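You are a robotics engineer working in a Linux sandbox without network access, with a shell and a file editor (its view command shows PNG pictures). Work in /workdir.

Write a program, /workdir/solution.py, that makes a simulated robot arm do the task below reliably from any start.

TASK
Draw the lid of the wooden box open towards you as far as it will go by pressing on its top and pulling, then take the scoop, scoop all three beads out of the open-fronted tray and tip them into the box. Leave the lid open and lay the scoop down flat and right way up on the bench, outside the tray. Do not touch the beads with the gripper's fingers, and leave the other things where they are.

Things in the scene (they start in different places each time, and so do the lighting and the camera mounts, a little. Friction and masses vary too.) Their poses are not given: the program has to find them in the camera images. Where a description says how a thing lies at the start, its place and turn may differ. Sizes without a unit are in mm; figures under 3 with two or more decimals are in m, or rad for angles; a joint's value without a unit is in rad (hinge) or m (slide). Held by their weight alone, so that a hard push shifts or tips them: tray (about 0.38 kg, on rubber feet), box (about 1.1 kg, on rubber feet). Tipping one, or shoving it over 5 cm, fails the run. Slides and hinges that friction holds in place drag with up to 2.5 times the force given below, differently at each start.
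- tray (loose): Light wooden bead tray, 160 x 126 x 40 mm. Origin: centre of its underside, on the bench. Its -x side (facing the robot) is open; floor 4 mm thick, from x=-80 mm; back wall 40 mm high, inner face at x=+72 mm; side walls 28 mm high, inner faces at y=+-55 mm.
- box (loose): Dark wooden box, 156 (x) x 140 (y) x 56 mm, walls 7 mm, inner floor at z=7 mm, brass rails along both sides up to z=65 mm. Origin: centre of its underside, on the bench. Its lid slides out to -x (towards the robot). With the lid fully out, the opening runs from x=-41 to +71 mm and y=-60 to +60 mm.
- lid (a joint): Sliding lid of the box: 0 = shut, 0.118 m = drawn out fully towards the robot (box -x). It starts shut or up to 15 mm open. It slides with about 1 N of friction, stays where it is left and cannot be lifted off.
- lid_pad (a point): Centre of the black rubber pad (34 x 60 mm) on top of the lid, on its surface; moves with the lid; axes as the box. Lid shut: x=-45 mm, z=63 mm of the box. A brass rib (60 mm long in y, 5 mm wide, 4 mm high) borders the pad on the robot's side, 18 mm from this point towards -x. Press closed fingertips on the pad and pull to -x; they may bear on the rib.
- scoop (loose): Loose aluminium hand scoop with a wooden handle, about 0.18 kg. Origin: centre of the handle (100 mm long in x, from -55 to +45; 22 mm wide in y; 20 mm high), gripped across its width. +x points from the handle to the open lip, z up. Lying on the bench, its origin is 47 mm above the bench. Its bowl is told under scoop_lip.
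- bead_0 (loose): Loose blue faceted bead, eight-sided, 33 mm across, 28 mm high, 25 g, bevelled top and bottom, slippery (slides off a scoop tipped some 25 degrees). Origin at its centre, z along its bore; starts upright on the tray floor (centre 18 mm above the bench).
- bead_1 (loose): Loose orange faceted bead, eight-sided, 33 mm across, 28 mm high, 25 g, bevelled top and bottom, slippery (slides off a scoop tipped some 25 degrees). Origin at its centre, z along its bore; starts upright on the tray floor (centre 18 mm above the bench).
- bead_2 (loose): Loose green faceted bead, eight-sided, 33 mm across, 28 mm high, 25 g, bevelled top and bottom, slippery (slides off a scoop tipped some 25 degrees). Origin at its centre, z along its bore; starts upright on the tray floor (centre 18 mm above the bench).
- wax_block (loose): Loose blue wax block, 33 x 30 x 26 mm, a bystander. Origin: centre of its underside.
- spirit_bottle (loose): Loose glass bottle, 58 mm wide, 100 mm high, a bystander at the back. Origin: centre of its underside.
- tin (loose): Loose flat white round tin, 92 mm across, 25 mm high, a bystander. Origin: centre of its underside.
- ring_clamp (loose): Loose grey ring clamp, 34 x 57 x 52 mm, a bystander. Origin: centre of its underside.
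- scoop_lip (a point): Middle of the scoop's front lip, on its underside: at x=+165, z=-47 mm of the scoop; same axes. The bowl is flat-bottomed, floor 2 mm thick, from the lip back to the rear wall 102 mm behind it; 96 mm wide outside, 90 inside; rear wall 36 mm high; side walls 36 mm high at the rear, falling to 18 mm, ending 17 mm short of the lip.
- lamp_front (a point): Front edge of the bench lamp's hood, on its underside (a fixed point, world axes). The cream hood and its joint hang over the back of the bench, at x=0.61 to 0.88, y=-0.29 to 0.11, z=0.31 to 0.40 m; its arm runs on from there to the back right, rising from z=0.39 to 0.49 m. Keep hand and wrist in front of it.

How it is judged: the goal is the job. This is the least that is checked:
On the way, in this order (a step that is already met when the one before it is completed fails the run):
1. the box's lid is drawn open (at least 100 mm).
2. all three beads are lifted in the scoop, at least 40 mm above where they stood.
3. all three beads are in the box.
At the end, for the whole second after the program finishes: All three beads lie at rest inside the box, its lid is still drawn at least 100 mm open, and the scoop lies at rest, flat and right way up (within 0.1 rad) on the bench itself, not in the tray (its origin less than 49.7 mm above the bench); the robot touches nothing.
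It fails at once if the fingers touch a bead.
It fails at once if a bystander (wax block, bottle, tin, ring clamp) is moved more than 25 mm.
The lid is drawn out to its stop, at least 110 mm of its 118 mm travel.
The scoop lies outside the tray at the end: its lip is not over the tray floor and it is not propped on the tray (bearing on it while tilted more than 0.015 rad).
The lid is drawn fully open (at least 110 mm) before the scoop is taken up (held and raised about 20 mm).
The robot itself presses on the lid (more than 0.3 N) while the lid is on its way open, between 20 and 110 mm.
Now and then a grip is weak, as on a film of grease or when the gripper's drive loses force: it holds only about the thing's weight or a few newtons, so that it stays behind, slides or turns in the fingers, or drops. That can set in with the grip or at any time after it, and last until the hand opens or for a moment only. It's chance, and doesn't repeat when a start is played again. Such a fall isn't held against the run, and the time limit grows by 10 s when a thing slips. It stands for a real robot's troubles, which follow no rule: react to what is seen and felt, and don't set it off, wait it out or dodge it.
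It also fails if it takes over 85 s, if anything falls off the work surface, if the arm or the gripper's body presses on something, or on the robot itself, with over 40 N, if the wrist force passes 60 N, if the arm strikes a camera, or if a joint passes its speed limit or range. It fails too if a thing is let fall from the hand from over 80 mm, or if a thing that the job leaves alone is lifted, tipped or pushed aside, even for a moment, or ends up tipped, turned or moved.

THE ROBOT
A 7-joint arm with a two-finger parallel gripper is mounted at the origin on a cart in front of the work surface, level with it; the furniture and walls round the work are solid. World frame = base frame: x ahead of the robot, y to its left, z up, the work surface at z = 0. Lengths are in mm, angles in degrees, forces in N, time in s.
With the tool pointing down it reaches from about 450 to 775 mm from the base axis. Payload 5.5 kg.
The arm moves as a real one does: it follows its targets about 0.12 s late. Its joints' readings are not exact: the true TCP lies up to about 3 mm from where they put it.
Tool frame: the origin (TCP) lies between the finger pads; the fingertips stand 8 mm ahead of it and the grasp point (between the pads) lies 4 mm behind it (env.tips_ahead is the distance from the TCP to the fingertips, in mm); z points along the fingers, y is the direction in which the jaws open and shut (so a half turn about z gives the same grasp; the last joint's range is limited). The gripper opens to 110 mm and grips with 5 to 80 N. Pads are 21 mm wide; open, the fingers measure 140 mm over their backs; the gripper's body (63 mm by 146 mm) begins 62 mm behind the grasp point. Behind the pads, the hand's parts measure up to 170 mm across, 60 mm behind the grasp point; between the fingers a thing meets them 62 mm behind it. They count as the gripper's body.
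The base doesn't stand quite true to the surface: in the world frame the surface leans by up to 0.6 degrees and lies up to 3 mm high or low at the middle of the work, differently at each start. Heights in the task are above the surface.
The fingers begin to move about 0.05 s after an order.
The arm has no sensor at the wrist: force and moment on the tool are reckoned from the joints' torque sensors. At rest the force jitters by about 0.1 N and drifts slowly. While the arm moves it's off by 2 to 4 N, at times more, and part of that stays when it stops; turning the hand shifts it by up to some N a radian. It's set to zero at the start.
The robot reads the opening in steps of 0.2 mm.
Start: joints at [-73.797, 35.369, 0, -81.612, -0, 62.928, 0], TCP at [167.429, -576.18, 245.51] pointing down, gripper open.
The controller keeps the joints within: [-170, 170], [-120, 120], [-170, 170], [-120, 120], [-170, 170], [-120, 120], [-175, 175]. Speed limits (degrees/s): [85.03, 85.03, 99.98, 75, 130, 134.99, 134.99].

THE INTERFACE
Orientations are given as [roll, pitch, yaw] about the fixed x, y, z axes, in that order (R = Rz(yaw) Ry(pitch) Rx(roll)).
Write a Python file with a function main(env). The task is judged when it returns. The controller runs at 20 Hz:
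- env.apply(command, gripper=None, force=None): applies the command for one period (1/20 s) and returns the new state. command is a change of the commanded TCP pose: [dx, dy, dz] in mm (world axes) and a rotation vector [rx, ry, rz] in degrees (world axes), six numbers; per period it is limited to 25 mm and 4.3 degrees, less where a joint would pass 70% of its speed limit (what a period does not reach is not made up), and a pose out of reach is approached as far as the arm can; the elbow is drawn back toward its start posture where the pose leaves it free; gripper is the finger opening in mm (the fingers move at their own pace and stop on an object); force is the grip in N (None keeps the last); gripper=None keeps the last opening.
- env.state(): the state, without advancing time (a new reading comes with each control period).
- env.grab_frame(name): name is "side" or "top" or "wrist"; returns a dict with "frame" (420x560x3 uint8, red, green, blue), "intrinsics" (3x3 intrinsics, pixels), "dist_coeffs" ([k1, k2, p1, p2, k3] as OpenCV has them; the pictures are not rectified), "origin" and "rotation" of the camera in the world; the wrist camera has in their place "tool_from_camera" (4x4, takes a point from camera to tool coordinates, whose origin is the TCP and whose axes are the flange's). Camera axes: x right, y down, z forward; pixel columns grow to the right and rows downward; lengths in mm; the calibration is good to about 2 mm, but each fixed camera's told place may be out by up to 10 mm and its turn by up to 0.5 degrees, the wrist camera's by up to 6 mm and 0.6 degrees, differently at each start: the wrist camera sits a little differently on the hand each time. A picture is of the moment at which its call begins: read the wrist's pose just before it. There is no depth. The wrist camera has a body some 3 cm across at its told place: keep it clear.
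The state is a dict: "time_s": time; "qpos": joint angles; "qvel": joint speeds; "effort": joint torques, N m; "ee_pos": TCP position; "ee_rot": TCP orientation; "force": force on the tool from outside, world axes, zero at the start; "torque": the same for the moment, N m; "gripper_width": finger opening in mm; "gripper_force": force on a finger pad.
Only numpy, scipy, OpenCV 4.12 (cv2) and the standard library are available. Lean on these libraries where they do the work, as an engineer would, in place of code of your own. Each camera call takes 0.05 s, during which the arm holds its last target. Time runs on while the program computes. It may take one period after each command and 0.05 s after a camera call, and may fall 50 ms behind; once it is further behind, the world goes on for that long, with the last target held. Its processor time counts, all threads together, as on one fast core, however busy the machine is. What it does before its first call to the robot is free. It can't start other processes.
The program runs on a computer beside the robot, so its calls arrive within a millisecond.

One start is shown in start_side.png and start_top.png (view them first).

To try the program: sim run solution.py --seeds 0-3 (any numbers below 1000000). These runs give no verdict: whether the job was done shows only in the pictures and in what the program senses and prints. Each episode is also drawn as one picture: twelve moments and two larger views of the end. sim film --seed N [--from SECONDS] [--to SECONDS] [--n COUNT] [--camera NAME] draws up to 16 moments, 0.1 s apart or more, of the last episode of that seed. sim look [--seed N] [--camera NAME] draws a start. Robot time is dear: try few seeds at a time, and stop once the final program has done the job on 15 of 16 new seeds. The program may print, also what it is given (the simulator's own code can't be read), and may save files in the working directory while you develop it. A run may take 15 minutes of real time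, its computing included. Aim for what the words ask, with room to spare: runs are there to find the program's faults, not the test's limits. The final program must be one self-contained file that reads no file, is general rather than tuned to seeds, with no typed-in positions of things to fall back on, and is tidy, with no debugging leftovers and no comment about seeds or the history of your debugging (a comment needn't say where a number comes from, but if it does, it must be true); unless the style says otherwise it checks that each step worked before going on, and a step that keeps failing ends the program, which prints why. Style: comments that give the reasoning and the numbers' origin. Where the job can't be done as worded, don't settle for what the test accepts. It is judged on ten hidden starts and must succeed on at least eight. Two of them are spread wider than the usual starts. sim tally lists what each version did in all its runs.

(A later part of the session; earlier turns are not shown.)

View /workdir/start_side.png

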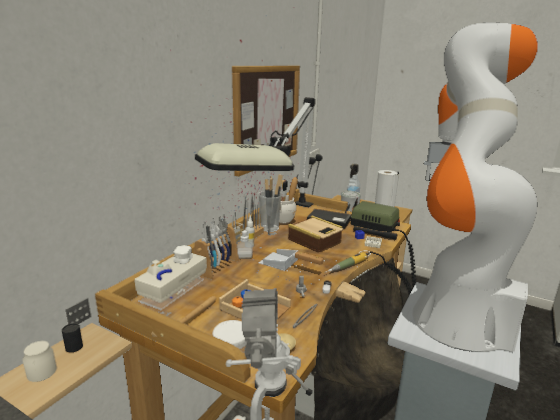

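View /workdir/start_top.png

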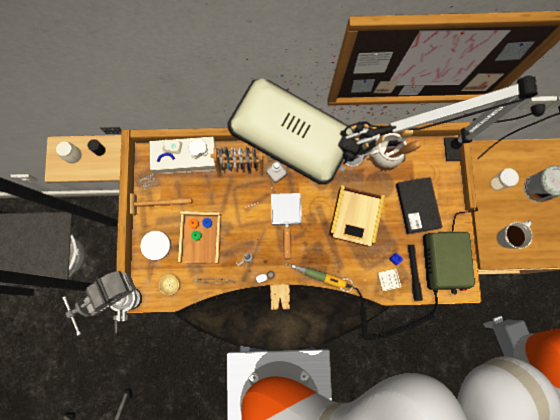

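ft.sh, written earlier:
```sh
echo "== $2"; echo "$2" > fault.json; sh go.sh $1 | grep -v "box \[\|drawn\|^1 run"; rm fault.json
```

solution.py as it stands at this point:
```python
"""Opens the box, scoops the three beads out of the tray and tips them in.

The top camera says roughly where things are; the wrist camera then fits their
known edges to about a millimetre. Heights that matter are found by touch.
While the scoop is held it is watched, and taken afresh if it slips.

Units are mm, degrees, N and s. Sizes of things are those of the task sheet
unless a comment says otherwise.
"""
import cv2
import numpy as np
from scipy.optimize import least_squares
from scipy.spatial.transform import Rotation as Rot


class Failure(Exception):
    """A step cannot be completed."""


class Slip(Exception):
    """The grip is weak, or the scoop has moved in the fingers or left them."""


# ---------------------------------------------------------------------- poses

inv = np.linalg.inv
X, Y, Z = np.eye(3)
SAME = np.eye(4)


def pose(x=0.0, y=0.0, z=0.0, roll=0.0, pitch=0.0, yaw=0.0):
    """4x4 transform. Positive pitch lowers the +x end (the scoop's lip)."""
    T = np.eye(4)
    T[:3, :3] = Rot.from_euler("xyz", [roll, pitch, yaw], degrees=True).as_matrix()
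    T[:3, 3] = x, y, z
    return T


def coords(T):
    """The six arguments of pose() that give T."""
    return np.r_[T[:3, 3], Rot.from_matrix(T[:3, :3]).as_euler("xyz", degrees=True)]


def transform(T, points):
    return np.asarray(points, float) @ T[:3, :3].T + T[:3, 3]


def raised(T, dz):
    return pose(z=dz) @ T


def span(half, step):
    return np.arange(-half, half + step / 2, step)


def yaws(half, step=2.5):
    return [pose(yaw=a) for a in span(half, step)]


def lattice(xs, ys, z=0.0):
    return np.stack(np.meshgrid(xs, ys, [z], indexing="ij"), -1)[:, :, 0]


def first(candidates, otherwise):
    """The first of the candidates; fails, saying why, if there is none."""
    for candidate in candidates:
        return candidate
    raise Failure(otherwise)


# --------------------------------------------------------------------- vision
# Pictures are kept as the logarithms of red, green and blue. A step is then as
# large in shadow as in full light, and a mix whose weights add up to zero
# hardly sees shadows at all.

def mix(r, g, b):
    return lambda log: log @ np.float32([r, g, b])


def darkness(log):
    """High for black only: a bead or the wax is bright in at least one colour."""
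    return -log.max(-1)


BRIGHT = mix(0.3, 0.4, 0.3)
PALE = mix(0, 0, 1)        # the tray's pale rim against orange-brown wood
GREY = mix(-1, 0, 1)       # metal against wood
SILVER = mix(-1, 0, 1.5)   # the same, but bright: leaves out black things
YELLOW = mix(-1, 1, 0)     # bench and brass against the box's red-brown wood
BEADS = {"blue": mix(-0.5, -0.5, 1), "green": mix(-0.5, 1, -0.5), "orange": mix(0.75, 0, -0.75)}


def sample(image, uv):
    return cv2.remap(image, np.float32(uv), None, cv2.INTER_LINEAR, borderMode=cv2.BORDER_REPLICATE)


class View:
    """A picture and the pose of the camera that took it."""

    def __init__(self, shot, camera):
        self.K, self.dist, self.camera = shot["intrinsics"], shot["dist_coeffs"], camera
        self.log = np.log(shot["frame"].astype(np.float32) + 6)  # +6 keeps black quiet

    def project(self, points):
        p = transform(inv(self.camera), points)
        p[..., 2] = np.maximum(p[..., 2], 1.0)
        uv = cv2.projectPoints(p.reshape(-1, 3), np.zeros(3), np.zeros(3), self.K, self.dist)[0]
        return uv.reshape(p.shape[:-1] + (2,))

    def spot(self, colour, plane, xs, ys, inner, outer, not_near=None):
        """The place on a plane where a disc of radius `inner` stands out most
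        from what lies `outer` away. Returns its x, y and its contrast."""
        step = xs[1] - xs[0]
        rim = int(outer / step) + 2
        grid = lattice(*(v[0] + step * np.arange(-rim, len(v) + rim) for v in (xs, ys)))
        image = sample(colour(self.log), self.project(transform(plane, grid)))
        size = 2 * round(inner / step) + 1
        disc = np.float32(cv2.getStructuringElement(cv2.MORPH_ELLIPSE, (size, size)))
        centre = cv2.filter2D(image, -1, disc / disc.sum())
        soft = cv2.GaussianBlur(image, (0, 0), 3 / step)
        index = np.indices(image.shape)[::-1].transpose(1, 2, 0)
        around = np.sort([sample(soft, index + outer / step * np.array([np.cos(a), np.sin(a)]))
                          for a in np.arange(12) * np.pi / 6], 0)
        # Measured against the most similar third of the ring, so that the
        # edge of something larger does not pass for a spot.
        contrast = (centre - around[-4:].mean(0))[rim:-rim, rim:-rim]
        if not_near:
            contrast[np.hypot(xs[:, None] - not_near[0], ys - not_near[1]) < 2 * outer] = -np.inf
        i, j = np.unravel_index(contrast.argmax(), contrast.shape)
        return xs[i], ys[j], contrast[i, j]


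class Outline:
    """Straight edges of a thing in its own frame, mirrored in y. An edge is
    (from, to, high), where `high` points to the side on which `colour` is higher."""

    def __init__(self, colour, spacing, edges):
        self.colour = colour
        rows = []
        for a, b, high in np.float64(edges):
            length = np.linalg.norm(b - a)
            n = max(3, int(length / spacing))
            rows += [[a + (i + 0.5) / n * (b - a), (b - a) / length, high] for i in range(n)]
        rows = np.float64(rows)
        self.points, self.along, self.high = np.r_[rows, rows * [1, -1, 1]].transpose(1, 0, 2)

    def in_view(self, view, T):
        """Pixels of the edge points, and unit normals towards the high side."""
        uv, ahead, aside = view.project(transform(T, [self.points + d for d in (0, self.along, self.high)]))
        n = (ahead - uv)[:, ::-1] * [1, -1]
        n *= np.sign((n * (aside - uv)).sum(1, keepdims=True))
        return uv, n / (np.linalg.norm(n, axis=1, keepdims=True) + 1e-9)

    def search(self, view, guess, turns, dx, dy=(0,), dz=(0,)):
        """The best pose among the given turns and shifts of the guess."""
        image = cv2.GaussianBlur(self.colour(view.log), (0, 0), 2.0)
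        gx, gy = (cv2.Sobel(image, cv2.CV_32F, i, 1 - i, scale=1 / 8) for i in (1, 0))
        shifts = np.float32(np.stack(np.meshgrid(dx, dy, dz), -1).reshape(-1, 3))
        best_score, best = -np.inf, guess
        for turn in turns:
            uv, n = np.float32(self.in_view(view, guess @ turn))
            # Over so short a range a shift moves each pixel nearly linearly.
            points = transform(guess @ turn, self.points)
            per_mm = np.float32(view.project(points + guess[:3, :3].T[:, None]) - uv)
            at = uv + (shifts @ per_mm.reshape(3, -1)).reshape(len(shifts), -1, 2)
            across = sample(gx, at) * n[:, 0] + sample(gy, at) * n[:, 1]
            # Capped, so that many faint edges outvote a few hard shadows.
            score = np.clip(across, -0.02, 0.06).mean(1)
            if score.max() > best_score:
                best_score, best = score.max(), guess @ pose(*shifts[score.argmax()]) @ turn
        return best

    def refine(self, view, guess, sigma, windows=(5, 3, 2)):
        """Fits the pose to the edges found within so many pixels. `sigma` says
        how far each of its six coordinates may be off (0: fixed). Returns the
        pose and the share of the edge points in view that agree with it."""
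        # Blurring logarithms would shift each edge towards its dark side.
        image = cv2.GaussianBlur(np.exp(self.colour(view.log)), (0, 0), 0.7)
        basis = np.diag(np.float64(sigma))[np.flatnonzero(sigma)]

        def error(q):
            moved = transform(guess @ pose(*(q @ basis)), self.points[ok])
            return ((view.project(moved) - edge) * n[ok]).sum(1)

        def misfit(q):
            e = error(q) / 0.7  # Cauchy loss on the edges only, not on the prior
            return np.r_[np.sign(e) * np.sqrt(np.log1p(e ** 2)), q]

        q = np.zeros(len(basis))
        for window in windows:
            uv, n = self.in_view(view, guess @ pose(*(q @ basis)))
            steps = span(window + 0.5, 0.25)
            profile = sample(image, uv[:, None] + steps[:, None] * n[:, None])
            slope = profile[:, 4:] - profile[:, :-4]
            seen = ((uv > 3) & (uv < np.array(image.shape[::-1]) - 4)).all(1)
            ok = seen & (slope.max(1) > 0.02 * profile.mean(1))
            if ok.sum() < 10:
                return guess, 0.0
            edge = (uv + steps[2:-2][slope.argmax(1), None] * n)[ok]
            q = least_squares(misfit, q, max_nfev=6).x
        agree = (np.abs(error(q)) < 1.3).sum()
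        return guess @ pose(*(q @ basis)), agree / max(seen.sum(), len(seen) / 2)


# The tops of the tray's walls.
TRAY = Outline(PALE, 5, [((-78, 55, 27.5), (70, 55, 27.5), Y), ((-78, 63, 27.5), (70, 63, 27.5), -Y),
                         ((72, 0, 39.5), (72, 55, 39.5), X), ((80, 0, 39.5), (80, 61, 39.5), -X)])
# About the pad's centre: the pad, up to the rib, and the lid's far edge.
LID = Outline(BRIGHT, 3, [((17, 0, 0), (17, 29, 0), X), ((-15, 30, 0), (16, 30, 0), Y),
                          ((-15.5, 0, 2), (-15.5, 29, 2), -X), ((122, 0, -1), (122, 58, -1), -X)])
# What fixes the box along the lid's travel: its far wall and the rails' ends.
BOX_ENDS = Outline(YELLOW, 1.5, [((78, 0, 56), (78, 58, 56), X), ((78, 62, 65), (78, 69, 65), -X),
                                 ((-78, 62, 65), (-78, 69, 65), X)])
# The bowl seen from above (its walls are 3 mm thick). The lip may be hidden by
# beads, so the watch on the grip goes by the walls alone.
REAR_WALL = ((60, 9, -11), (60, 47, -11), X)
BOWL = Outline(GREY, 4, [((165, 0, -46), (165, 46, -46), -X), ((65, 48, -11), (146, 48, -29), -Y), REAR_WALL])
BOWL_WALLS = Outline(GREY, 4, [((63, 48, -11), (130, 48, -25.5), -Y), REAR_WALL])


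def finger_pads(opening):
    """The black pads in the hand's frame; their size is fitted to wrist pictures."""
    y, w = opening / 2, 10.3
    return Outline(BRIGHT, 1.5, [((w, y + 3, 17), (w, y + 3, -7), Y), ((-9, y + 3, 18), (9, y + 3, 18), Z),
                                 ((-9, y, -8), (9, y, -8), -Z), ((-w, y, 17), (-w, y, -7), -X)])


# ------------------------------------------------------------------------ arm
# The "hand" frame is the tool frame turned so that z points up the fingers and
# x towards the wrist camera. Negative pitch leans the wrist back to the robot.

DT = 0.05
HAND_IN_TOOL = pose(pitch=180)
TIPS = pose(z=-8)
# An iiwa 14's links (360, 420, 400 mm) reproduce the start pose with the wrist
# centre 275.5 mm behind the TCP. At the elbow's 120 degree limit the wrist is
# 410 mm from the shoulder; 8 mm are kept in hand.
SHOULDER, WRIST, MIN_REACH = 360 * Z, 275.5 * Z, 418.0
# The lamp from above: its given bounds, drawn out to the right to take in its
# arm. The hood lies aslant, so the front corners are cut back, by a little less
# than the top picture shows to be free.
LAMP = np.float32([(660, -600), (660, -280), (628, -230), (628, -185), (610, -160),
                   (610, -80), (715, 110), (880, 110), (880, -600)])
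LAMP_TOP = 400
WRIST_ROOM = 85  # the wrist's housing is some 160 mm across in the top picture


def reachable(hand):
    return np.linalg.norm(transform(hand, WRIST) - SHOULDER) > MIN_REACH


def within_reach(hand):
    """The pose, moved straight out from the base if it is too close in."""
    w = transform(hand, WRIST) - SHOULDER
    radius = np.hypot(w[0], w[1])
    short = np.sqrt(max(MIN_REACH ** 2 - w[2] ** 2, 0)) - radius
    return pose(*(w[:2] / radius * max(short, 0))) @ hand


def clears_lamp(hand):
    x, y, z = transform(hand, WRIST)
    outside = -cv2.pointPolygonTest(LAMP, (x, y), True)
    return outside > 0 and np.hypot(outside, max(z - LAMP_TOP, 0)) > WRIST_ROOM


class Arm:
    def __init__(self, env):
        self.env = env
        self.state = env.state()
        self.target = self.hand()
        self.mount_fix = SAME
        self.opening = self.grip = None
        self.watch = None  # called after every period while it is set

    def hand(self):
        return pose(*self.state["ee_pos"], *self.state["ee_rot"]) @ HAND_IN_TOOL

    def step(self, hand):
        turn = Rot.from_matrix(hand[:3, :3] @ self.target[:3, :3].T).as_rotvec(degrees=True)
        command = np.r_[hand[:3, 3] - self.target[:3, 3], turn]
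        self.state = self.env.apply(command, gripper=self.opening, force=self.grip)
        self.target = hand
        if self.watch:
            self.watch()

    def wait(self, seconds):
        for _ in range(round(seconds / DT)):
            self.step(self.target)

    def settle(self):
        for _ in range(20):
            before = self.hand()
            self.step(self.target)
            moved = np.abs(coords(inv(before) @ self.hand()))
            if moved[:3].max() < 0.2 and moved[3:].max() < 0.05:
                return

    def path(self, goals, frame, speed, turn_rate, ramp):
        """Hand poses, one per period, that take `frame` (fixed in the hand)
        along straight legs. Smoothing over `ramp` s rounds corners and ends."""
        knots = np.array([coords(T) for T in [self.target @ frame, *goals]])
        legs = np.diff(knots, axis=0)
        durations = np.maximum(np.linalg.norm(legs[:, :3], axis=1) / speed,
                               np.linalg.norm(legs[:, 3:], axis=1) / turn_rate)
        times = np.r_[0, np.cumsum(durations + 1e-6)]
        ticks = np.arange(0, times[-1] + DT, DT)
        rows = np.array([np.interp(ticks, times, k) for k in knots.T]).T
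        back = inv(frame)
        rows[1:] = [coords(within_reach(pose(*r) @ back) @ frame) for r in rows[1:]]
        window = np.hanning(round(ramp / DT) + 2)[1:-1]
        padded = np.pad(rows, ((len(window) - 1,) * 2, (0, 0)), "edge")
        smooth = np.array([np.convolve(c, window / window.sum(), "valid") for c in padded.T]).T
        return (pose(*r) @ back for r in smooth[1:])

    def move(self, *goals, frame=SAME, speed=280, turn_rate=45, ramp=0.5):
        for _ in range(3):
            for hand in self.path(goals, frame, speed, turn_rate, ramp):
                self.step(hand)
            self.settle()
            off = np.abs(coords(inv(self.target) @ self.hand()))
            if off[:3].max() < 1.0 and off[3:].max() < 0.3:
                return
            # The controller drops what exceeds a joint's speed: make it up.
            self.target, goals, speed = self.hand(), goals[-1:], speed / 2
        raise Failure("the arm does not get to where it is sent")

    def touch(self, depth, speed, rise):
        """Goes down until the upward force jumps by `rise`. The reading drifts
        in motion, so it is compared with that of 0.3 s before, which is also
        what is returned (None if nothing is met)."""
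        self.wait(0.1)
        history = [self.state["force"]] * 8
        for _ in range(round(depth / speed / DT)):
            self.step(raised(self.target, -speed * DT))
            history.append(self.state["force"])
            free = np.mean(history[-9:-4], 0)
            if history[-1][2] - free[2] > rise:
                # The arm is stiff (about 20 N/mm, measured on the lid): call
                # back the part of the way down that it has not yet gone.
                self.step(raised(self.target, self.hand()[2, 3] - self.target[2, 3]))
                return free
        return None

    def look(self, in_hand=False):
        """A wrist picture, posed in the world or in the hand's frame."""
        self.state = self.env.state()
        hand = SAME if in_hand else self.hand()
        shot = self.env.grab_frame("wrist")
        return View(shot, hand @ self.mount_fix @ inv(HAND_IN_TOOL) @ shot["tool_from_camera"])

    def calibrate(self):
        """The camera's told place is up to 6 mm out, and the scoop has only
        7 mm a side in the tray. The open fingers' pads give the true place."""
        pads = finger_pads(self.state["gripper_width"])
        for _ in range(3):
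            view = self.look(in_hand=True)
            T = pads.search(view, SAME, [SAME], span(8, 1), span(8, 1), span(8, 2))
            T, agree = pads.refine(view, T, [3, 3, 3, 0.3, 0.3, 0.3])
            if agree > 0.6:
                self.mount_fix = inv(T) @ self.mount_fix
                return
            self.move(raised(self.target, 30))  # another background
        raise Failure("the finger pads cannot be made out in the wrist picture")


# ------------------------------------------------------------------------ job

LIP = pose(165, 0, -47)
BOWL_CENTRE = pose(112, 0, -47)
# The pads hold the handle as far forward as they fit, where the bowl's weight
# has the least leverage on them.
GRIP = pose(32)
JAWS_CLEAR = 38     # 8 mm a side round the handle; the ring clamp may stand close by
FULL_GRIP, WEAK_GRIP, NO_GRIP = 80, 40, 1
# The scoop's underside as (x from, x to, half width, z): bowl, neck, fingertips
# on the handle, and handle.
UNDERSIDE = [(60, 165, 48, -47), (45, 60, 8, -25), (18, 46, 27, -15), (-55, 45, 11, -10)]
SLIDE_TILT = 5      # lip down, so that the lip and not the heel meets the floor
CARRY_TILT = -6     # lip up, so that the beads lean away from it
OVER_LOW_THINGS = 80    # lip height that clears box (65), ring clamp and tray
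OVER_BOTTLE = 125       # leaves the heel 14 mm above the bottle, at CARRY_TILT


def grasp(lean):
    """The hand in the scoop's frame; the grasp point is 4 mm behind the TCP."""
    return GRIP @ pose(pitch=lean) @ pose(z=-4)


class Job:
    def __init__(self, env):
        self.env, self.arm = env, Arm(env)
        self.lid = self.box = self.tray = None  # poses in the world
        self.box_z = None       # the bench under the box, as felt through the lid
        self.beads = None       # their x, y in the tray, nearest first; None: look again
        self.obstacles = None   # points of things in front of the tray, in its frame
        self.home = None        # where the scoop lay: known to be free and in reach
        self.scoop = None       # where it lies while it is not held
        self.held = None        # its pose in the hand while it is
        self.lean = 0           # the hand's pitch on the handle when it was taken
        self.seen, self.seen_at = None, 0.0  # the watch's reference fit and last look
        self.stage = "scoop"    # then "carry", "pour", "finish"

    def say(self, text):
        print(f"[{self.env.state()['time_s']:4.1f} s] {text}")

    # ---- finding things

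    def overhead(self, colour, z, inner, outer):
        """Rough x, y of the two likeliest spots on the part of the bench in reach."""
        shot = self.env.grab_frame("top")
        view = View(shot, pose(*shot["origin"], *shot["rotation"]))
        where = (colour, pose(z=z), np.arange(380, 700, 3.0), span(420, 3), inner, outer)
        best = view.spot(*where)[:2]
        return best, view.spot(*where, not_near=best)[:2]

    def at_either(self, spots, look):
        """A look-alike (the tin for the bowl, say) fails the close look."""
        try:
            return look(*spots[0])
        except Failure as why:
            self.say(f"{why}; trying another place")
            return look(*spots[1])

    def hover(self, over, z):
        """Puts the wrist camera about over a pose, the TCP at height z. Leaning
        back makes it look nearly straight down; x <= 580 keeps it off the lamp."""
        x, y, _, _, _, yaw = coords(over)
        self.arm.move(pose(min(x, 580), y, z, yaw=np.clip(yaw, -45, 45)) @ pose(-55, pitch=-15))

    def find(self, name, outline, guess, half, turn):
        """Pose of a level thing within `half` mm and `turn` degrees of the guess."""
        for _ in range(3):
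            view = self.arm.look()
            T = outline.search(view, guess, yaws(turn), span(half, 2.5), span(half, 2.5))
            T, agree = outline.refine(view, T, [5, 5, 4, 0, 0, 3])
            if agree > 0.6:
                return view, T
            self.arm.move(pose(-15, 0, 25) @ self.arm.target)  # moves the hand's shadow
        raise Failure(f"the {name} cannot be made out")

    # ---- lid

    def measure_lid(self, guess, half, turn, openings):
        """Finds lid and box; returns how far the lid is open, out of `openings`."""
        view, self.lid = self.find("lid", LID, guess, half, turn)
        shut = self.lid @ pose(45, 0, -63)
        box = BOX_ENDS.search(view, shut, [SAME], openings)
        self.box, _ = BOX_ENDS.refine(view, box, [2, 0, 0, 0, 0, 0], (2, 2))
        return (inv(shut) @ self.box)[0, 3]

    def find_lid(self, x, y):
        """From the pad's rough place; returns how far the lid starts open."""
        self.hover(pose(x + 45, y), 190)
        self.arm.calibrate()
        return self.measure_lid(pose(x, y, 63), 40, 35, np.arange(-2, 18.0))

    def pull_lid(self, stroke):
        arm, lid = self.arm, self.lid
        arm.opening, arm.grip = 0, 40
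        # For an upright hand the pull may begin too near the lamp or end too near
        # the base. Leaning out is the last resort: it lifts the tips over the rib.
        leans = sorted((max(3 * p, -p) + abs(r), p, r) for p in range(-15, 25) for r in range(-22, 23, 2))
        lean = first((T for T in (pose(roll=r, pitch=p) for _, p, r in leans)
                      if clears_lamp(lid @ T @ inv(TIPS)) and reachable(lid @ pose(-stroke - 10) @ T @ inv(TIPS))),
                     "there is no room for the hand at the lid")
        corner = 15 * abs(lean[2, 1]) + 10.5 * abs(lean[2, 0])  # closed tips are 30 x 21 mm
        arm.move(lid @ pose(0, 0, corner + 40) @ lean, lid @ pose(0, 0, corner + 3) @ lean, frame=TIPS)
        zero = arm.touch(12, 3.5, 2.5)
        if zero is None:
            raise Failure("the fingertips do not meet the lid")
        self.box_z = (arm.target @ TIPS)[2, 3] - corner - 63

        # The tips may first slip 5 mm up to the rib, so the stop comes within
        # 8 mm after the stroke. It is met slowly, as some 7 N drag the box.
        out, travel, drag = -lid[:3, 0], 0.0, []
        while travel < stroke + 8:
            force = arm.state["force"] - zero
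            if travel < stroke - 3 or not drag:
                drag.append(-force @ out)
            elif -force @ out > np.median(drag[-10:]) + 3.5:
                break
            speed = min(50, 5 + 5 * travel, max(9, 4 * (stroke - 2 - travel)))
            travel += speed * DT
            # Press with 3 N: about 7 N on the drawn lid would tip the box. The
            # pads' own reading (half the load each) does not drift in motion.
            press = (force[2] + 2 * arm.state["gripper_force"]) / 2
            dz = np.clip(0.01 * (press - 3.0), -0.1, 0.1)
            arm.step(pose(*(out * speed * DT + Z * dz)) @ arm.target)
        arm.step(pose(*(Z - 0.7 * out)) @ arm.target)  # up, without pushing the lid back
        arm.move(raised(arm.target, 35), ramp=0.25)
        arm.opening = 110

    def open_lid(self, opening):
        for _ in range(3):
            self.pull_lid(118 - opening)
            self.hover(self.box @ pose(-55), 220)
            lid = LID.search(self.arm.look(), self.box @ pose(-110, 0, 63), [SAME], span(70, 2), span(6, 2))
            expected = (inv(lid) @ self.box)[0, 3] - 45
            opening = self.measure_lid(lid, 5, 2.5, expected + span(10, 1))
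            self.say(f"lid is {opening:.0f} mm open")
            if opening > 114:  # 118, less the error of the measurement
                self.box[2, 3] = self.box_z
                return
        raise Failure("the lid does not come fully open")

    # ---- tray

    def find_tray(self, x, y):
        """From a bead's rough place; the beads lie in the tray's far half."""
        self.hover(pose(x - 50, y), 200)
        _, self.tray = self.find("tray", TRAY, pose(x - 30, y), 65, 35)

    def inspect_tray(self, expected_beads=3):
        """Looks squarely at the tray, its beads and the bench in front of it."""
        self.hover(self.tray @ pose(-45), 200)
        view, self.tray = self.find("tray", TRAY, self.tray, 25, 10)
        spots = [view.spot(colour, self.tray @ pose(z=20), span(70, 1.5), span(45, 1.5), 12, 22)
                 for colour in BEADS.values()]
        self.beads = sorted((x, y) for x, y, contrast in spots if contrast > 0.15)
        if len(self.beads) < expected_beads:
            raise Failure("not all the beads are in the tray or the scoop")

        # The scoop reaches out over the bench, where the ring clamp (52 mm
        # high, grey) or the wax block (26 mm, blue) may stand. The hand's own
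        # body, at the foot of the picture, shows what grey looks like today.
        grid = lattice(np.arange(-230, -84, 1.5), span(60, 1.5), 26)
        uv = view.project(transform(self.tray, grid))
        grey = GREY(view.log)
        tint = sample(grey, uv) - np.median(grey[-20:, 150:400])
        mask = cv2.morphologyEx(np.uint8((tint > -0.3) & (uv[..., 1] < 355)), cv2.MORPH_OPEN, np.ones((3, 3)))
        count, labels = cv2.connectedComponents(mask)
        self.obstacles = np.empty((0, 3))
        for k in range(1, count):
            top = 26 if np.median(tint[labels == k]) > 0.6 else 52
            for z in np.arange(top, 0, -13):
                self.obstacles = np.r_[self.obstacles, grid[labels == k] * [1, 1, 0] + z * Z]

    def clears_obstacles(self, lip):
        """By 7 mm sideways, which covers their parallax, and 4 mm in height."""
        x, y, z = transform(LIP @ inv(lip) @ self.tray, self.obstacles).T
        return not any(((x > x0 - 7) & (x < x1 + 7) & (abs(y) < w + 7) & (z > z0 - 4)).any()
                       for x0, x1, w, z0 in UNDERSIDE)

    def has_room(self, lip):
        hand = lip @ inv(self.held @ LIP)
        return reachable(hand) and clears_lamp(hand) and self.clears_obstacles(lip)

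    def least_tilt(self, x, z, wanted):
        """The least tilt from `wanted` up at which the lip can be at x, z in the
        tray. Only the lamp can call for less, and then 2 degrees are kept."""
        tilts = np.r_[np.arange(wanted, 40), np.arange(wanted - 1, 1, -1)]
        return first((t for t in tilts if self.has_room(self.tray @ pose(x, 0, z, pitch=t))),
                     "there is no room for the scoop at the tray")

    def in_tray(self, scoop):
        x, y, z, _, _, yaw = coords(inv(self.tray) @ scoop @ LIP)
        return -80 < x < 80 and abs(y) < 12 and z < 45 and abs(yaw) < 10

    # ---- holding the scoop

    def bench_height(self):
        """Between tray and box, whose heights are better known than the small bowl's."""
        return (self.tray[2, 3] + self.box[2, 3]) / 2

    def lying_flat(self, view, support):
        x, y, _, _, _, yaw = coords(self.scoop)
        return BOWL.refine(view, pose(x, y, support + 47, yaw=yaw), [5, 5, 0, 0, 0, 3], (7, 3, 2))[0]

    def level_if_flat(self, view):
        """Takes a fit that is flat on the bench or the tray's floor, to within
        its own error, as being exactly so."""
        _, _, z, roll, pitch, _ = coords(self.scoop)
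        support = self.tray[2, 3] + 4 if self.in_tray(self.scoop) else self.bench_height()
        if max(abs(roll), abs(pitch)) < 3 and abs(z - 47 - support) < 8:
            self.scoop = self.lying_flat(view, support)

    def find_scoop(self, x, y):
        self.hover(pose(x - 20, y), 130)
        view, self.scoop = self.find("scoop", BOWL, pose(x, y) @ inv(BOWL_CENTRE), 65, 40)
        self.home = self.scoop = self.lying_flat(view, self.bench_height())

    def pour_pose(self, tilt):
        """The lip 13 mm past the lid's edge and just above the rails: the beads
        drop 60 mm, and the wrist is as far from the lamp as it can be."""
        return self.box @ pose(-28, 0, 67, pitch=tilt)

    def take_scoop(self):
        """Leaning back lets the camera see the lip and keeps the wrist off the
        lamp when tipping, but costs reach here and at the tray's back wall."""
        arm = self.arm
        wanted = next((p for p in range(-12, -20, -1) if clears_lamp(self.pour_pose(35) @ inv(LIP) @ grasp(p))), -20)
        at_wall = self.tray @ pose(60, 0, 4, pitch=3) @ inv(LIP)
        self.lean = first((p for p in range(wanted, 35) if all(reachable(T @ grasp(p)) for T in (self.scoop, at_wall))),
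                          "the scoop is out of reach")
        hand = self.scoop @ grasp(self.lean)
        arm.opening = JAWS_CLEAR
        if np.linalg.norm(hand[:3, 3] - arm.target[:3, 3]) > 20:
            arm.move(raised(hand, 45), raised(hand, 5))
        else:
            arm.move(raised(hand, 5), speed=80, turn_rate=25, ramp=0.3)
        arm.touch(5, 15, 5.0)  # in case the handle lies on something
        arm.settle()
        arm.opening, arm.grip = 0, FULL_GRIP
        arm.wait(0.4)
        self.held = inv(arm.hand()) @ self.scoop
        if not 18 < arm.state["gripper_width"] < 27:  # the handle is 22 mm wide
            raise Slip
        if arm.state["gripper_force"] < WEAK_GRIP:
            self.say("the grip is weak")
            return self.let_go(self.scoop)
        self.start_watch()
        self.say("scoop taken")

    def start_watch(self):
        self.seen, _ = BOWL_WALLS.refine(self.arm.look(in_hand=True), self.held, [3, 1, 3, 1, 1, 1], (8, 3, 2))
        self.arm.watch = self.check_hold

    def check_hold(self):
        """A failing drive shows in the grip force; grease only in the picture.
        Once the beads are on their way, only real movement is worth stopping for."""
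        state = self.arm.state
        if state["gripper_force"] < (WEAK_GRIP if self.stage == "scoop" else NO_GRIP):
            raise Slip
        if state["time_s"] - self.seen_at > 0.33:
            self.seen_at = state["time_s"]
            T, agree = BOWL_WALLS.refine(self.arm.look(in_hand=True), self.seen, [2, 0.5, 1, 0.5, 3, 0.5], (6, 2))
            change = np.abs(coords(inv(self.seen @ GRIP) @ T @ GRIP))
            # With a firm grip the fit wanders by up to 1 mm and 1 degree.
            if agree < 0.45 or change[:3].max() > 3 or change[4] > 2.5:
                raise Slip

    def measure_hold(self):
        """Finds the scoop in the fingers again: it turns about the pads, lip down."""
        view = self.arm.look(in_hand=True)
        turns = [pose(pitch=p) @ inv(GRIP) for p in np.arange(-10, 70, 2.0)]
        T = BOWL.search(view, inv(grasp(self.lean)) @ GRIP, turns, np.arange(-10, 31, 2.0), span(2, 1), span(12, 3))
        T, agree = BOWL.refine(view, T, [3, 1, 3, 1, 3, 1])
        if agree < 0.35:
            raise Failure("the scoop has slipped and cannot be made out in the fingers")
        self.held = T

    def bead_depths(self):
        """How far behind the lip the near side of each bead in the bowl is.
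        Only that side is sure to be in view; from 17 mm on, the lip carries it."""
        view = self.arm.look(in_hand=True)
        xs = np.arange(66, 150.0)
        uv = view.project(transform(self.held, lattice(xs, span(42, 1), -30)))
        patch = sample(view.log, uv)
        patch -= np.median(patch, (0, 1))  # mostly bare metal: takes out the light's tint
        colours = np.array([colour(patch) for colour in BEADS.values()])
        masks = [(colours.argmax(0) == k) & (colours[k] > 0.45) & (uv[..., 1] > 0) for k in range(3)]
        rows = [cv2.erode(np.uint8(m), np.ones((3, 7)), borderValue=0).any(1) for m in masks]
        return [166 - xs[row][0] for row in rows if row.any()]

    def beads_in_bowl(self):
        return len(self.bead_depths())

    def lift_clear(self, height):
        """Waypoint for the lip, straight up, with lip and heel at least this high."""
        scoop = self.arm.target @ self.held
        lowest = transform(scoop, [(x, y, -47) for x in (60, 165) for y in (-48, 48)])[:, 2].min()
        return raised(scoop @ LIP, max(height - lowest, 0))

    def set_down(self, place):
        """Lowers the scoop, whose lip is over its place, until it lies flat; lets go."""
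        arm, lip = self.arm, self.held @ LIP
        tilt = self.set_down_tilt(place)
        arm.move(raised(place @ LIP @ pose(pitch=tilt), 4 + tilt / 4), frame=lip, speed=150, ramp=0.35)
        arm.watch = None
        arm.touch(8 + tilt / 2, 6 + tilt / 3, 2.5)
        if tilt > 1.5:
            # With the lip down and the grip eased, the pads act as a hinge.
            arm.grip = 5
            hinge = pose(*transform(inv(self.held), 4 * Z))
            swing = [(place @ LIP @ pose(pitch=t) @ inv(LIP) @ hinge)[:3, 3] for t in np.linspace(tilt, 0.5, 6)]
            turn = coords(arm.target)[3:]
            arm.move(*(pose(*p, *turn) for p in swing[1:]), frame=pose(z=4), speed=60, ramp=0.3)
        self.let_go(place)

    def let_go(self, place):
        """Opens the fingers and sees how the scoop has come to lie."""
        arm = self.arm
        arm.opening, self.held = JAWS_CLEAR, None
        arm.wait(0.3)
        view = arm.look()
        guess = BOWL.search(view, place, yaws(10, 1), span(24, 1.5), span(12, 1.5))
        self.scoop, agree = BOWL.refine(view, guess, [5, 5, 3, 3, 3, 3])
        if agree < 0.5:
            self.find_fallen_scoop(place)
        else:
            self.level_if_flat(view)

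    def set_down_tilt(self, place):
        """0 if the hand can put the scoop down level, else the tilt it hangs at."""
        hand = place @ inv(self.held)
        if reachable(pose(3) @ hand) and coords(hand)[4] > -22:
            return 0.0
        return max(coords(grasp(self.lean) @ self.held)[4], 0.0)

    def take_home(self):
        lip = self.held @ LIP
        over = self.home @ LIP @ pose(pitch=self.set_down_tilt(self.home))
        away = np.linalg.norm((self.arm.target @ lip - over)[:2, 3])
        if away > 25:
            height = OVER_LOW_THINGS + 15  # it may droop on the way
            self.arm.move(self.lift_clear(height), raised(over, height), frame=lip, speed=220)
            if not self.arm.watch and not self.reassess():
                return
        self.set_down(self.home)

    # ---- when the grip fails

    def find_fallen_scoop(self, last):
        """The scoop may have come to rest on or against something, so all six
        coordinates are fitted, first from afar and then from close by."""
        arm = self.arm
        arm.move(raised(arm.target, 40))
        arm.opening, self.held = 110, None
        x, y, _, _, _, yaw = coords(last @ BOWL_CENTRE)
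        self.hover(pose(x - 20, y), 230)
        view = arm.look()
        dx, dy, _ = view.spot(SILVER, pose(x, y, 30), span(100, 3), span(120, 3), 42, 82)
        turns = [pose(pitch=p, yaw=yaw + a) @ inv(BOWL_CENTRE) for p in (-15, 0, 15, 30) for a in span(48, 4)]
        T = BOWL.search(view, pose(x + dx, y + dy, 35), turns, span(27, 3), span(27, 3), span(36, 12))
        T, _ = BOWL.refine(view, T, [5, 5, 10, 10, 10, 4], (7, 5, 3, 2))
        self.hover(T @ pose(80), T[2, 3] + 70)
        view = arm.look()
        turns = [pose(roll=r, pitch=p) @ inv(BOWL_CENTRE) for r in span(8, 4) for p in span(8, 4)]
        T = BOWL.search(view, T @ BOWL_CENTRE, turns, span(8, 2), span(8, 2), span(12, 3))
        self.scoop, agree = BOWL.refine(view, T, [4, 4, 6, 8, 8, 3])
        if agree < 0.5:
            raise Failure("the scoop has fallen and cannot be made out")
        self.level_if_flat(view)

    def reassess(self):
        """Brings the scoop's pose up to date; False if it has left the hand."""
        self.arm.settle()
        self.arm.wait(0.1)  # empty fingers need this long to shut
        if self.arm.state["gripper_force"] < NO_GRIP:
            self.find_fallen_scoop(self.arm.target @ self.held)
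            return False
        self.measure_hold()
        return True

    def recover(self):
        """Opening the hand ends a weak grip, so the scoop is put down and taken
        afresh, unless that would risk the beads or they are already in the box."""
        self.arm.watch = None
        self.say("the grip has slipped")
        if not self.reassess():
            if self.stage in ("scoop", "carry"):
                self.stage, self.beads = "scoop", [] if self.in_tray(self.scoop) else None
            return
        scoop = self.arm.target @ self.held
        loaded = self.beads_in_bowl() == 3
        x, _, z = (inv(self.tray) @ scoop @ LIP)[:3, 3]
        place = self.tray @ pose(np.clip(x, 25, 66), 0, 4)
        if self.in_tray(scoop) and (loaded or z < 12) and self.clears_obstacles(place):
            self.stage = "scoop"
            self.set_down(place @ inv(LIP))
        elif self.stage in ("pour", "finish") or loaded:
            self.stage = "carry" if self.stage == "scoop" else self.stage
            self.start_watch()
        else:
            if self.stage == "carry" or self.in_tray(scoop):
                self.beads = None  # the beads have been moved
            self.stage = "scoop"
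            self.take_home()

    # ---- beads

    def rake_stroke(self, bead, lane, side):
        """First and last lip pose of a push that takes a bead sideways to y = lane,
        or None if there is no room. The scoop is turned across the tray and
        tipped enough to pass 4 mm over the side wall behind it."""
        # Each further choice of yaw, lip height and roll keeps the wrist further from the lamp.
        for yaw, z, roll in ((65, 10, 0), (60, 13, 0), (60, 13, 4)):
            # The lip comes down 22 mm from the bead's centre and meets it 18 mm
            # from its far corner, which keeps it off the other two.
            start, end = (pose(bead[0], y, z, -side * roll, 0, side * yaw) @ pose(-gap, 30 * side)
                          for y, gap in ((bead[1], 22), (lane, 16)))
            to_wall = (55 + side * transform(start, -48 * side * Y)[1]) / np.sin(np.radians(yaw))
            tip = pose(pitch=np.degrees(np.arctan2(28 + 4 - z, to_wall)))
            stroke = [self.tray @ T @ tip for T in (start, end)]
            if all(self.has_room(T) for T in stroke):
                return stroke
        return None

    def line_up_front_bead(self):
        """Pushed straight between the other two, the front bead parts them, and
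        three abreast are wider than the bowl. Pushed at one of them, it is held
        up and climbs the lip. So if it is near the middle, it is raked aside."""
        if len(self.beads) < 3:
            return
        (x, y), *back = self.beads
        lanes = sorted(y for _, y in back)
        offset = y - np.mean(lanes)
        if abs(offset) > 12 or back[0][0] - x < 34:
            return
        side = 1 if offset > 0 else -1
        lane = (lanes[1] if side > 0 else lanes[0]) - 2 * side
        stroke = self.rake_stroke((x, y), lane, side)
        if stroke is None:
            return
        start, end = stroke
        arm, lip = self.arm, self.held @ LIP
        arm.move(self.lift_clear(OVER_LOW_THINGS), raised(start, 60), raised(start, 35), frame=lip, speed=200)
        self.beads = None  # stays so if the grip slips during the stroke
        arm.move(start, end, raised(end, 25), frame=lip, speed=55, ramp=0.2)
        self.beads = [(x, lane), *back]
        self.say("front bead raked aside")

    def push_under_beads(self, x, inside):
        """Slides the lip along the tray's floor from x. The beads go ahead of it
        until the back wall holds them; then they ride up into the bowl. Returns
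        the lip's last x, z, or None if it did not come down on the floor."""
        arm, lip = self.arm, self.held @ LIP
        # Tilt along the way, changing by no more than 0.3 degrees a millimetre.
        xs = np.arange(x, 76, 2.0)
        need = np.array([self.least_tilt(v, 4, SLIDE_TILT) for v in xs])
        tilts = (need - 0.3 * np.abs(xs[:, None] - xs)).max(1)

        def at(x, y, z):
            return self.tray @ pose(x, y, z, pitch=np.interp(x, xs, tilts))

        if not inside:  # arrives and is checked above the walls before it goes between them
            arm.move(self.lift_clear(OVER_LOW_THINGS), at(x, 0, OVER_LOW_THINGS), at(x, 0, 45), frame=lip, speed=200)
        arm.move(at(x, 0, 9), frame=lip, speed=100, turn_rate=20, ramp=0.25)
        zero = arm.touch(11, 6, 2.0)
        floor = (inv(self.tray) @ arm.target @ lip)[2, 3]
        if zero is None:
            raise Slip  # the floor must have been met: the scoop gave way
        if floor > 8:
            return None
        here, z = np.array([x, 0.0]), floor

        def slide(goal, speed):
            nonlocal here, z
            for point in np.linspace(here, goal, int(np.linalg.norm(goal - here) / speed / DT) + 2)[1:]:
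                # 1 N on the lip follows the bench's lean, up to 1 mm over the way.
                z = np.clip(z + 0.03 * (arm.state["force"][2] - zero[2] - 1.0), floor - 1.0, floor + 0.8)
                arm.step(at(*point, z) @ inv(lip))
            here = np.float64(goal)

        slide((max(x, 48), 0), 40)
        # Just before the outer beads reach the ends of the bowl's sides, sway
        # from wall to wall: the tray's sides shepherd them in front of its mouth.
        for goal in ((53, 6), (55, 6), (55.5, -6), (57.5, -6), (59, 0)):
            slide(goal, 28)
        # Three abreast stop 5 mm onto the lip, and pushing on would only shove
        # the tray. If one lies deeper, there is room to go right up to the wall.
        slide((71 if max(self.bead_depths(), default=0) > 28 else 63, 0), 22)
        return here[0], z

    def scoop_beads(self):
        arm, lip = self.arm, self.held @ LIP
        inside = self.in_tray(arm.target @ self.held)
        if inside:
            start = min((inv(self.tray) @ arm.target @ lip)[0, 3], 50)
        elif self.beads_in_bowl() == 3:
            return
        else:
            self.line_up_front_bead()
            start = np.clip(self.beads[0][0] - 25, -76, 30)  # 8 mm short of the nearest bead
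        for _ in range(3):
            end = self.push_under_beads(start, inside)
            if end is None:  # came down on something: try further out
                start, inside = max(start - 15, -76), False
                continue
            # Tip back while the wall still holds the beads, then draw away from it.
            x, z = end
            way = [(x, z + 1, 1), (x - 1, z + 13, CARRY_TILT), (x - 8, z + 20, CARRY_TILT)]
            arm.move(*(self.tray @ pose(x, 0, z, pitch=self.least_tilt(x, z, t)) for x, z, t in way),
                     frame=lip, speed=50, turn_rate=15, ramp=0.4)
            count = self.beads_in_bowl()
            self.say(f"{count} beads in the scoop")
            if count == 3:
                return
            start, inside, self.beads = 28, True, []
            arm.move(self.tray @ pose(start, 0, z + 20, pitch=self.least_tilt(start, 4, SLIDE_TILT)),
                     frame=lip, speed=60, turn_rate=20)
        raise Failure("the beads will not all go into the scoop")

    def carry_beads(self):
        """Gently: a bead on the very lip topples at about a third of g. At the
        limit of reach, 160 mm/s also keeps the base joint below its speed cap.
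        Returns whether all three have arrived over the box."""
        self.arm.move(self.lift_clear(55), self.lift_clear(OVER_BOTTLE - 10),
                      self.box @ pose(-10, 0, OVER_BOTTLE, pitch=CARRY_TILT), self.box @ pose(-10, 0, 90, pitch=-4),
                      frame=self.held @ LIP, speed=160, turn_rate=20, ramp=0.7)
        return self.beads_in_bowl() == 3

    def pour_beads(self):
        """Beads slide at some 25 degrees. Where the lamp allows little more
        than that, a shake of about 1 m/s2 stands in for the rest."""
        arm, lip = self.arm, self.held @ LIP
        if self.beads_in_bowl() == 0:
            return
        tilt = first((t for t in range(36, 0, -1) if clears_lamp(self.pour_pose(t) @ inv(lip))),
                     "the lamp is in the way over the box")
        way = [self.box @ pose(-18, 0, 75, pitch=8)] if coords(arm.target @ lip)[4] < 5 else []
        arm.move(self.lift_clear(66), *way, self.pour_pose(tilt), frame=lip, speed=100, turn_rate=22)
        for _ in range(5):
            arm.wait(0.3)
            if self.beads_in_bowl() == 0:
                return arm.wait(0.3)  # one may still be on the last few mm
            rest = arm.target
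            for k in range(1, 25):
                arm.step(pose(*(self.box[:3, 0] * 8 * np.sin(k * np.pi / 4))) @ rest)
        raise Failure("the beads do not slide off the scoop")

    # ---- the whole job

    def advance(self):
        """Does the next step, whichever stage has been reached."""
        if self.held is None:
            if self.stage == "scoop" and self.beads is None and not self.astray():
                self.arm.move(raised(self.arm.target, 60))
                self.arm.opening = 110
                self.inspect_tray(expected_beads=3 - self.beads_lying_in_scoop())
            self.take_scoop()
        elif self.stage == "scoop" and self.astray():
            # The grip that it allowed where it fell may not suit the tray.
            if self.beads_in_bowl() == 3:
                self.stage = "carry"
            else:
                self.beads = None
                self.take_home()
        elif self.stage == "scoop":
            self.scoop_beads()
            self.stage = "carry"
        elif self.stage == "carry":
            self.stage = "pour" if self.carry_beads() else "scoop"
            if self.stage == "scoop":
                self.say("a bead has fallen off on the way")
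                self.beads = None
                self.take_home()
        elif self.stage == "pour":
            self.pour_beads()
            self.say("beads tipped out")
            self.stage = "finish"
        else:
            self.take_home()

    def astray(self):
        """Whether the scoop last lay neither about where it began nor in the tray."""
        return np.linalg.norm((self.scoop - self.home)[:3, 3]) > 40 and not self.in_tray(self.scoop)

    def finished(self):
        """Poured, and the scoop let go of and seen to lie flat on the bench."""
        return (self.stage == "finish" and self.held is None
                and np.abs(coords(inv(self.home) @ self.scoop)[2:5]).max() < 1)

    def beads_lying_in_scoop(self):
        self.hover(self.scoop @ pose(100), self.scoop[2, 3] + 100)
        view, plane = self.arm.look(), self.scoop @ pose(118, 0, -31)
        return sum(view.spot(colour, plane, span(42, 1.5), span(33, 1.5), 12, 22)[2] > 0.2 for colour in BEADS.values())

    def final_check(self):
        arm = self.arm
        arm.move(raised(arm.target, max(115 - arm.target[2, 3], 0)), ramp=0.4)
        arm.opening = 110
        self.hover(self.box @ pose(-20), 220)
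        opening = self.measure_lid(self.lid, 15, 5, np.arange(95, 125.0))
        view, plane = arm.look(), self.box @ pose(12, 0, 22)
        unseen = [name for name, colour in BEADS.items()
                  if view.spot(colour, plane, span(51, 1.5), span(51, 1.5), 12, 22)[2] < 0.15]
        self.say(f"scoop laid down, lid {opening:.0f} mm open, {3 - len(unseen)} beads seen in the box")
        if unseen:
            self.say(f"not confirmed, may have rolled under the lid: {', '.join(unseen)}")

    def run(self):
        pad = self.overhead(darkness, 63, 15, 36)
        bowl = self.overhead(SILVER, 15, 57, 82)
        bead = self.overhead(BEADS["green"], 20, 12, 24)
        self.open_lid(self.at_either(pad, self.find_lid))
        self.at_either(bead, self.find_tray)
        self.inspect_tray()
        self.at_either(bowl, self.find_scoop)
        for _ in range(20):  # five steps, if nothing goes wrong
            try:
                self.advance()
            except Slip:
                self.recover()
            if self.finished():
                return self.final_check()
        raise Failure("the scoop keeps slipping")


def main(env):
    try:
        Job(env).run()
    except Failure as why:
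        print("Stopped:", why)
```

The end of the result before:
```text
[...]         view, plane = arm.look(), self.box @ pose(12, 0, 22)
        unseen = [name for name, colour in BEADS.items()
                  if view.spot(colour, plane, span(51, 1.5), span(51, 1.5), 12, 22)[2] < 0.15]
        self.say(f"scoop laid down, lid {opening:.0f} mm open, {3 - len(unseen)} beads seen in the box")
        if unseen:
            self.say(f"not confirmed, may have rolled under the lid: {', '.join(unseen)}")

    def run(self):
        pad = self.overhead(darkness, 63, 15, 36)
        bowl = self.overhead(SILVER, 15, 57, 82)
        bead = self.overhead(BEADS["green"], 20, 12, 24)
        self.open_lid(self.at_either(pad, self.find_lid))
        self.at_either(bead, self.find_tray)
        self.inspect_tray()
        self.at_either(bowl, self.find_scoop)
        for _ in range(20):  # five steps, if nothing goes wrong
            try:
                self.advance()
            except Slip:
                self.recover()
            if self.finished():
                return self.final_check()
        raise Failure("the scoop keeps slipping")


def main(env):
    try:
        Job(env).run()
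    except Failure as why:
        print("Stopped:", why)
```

```bash
cd /workdir; python3 - <<'E'
s=open('solution.py').read()
a='''            start = np.clip(self.beads[0][0] - 25, -76, 30)  # 8 mm short of the nearest bead
'''
assert a in s
s=s.replace(a,'''            nearest = min((x for x, _ in self.beads), default=0)
            start = np.clip(nearest - 25, -76, 30)  # 8 mm short of that bead
''')
open('solution.py','w').write(s)
E
cat > mc.py <<'E'
from solution import *
import collections
rng=np.random.default_rng(0)
for name,(xl,xh,yl,yh,ya,sl,sh) in {'usual':(515,600,150,300,18,428,500),'wide':(490,625,125,330,28,405,525)}.items():
  C=collections.Counter(); P=[];LE=[]
  for n in range(400):
    j=Job.__new__(Job); s=rng.choice([-1,1]); U=rng.uniform
    j.tray=pose(U(xl,xh),s*U(yl,yh),yaw=U(-ya,ya)); j.box=pose(U(xl,xh-10),-s*U(yl,yh),yaw=U(-ya,ya)); sc=pose(U(sl,sh),U(-60,60),47,yaw=U(-ya,ya)); j.obstacles=np.empty((0,3))
    try:
        lid=j.box@pose(-45,0,63)
        leans = sorted((max(3 * p, -p) + abs(r), p, r) for p in range(-15, 25) for r in range(-22, 23, 2))
        L=first(((p,r) for _,p,r in leans if clears_lamp(lid@pose(roll=r,pitch=p)@inv(TIPS)) and reachable(lid@pose(-128)@pose(roll=r,pitch=p)@inv(TIPS))),'lid')
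        if L[0]>6: C['lidpitch>6']+=1
        wanted = next((p for p in range(-12, -20, -1) if clears_lamp(j.pour_pose(35) @ inv(LIP) @ grasp(p))), -20)
        at_wall = j.tray @ pose(60, 0, 4, pitch=3) @ inv(LIP)
        lean=first((p for p in range(wanted, 35) if all(reachable(T @ grasp(p)) for T in (sc, at_wall))),'scoop'); j.held=inv(grasp(lean));LE.append(lean)
        t0=j.least_tilt(-25,4,5); [j.least_tilt(x,4,5) for x in (40,75)]; j.least_tilt(71,5,1)
        if t0>22: C['steep']+=1
        if j.rake_stroke((2,0),19*s,s) is None: C['norake']+=1
        P.append(first((t for t in range(36, 0, -1) if clears_lamp(j.pour_pose(t) @ inv(j.held@LIP))),'pour'))
    except Failure as e: C[str(e)]+=1
  print(name,dict(C),'pour',np.percentile(P,[0,2,10,50]),'lean',np.percentile(LE,[50,90,98,100]))
E
python3 mc.py; sh ft.sh 14 '["push_under_beads",1.6,0.6,0,0]'; sed 's/range(36, 0, -1)/range(19, 0, -1)/' solution.py | cat - tail.py > dev.py; sim run dev.py --seeds 16 | tail -12
```

```text
usual {'norake': 8, 'lidpitch>6': 3} pour [26.  30.  34.9 36. ] lean [-12. -11. -10.  -9.]
wide {'lidpitch>6': 22, 'norake': 36, 'there is no room for the scoop at the tray': 2} pour [15. 21. 30. 36.] lean [-12.  -7.  -5.  -4.]
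== ["push_under_beads",1.6,0.6,0,0]
seed 14: ran (71.14 s, 0.29 s of it while the program computed)
  : {'wrist_N': 8.97, 'joint_speed': 0.65}
      lean [0. 0.]
    [11.0 s] lid is 119 mm open
      tray [542.9 190.3   0.4  -1.6] beads [  3.5  -1.5  50.  -24.   51.5  24. ] obst 900 [-156.5   60.    52. ]
    [17.7 s] scoop taken
      scoop [435.7 -18.2  47.8   0.    0.    5.8] lean -11
      depths []
      rake [-33.    5.8  10.    0.   34.6 -65. ]
    [23.2 s] front bead raked aside
    [25.0 s] the grip has slipped
      fallen [319.3 224.3  23.2   0.  -21.8  19.9]
    [31.2 s] scoop taken
      scoop [319.3 224.3  23.2   0.  -21.8  19.9] lean 21
      depths []
      down [-1.5  0.4  0.   0.   0.  -0.5]
      tray [543.  189.5   0.9  -1.3] beads [  9.5 -18.   48.5 -24.   51.5  24. ] obst 868 [-156.5   60.    52. ]
    [42.8 s] scoop taken
      scoop [434.2 -18.   47.8   0.    0.    5.3] lean -10
      depths []
      depths [21. 39. 21.]
      push -15.5 [71.   3.1] tilt 5 5
      depths [29. 53. 33.]
    [53.5 s] 3 beads in the scoop
      depths [31. 59. 33.]
      depths [31. 59. 33.]
      depths []
      pour [-28.  -0.  67.   0.  35.  -0.]
    [62.3 s] beads tipped out
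      down [ 1.1  0.1  0.3  0.   0.  -0. ]
    [69.8 s] scoop laid down, lid 117 mm open, 3 beads seen in the box
    tag 299872 t=69.8 q4min -118.9 q6min 10.7
    [28.7 s] 3 beads in the scoop
      depths [51. 31. 31.]
      depths [51. 31. 31.]
      depths []
      pour [-28.   0.  67.   0.  19.  -0.]
    [36.4 s] beads tipped out
      down [-1.   0.2  0.   0.   0.  -0.3]
      box [ 574.5 -200.6    4.8   -4.1] open 117.8
    [43.1 s] scoop laid down, lid 118 mm open, 3 beads seen in the box
    tag 304366 t=43.1 q4min -118.9 q6min 1.6
seed 16 drawn, picture: /workdir/pics/film_33_16.png
1 run
```

```bash
cd /workdir; python3 - <<'E'
s=open('solution.py').read()
def rep(a,b):
    global s
    assert s.count(a)==1,a
    s=s.replace(a,b)
rep('''                return arm.wait(0.3)  # one may still be on the last few mm
''','''                arm.wait(0.3)  # one may still be on the last few mm
                return
''')
rep('''        if unseen:
            self.say(f"not confirmed''','''        if opening < 110:
            raise Failure("the lid has been pushed back")
        if unseen:
            self.say(f"not confirmed''')
rep('''        return sum(view.spot(colour, plane, span(42, 1.5), span(33, 1.5), 12, 22)[2] > 0.2 for colour in BEADS.values())
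''','''        return sum(view.spot(colour, plane, span(42, 1.5), span(33, 1.5), 12, 22)[2] > 0.2
                   for colour in BEADS.values())
''')
rep('''        self.lean = first((p for p in range(wanted, 35) if all(reachable(T @ grasp(p)) for T in (self.scoop, at_wall))),
                          "the scoop is out of reach")''','''        self.lean = first((p for p in range(wanted, 35)
                           if reachable(self.scoop @ grasp(p)) and reachable(at_wall @ grasp(p))),
                          "the scoop is out of reach")''')
rep('''        wanted = next((p for p in range(-12, -20, -1) if clears_lamp(self.pour_pose(35) @ inv(LIP) @ grasp(p))), -20)
''','''        pouring = self.pour_pose(35) @ inv(LIP)
        wanted = next((p for p in range(-12, -20, -1) if clears_lamp(pouring @ grasp(p))), -20)
''')
rep('''                self.stage, self.beads = "scoop", [] if self.in_tray(self.scoop) else None
''','''                self.stage = "scoop"
                self.beads = [] if self.in_tray(self.scoop) else None
''')
rep('''        self.beads = None       # their x, y in the tray, nearest first; None: look again''','''        self.beads = None       # x, y of those to plan for in the tray, nearest first; None: look again''')
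open('solution.py','w').write(s)
E
awk 'length>120' solution.py; sed 's/range(36, 0, -1)/range(14, 0, -1)/' solution.py | cat - tail.py > dev.py; sim run dev.py --seeds 16 | tail -12; sim run solution.py --seeds 100-107 | grep -v printed: | sed 's/peaks (.*limit)//'
```

```text
      depths [51. 31. 31.]
      depths [51. 32. 31.]
      depths [51. 34. 33.]
      depths []
      pour [-28.  -0.  67.  -0.  14.   0.]
    [37.8 s] beads tipped out
      down [-1.   0.1  0.   0.   0.  -0.2]
      box [ 574.6 -200.1    5.2   -3.9] open 117.2
    [44.5 s] scoop laid down, lid 117 mm open, 3 beads seen in the box
    tag 304366 t=44.5 q4min -118.9 q6min 1.6
seed 16 drawn, picture: /workdir/pics/film_34_16.png
1 run
seed 100: ran (61.48 s, 0.38 s of it while the program computed)
  : {'wrist_N': 6.08, 'joint_speed': 0.49}
    [11.4 s] lid is 117 mm open
    [18.3 s] scoop taken
    [20.6 s] the grip has slipped
    [27.0 s] scoop taken
    [32.5 s] front bead raked aside
    [43.4 s] 3 beads in the scoop
    [52.8 s] beads tipped out
    [60.2 s] scoop laid down, lid 118 mm open, 3 beads seen in the box
seed 101: ran (53.18 s, 0.28 s of it while the program computed)
  : {'wrist_N': 9.41, 'joint_speed': 0.59}
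    [12.5 s] lid is 118 mm open
    [19.6 s] scoop taken
    [24.8 s] front bead raked aside
    [35.7 s] 3 beads in the scoop
    [44.6 s] beads tipped out
    [51.9 s] scoop laid down, lid 118 mm open, 3 beads seen in the box
seed 102: ran (53.97 s, 0.22 s of it while the program computed)
  : {'wrist_N': 4.95, 'joint_speed': 0.58}
    [13.1 s] lid is 117 mm open
    [19.9 s] scoop taken
    [25.2 s] front bead raked aside
    [36.3 s] 3 beads in the scoop
    [45.5 s] beads tipped out
    [52.7 s] scoop laid down, lid 118 mm open, 3 beads seen in the box
seed 103: ran (53.6 s, 0.25 s of it while the program computed)
  : {'wrist_N': 6.21, 'joint_speed': 0.59}
    [12.6 s] lid is 118 mm open
    [19.7 s] scoop taken
    [25.5 s] front bead raked aside
    [35.9 s] 3 beads in the scoop
    [45.0 s] beads tipped out
    [52.3 s] scoop laid down, lid 118 mm open, 3 beads seen in the box
seed 104: ran (54.21 s, 0.21 s of it while the program computed)
  : {'wrist_N': 9.71, 'joint_speed': 0.65}
    [11.1 s] lid is 118 mm open
    [18.1 s] scoop taken
    [18.4 s] the grip has slipped
    [21.7 s] scoop taken
    [26.8 s] front bead raked aside
    [37.8 s] 3 beads in the scoop
    [45.8 s] beads tipped out
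    [52.9 s] scoop laid down, lid 118 mm open, 3 beads seen in the box
seed 105: ran (53.64 s, 0.24 s of it while the program computed)
  : {'wrist_N': 9.47, 'joint_speed': 0.67}
    [10.9 s] lid is 117 mm open
    [18.7 s] scoop taken
    [24.8 s] front bead raked aside
    [35.5 s] 3 beads in the scoop
    [44.9 s] beads tipped out
    [52.3 s] scoop laid down, lid 117 mm open, 3 beads seen in the box
seed 106: ran (54.04 s, 0.24 s of it while the program computed)
  : {'wrist_N': 7.93, 'joint_speed': 0.68}
    [12.8 s] lid is 115 mm open
    [19.7 s] the grip is weak
    [21.7 s] scoop taken
    [26.7 s] front bead raked aside
    [37.7 s] 3 beads in the scoop
    [46.0 s] beads tipped out
    [52.7 s] scoop laid down, lid 115 mm open, 3 beads seen in the box
seed 107: ran (48.93 s, 0.28 s of it while the program computed)
  : {'wrist_N': 6.78, 'joint_speed': 0.49}
    [11.5 s] lid is 117 mm open
    [18.4 s] the grip is weak
    [20.3 s] scoop taken
    [31.1 s] 3 beads in the scoop
    [40.4 s] beads tipped out
    [47.6 s] scoop laid down, lid 118 mm open, 3 beads seen in the box
seed 100 drawn, picture: /workdir/pics/film_42_100.png
seed 101 drawn, picture: /workdir/pics/film_42_101.png
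seed 102 drawn, picture: /workdir/pics/film_42_102.png
seed 103 drawn, picture: /workdir/pics/film_42_103.png
seed 104 drawn, picture: /workdir/pics/film_42_104.png
seed 105 drawn, picture: /workdir/pics/film_42_105.png
seed 106 drawn, picture: /workdir/pics/film_42_106.png
seed 107 drawn, picture: /workdir/pics/film_42_107.png
8 run
```

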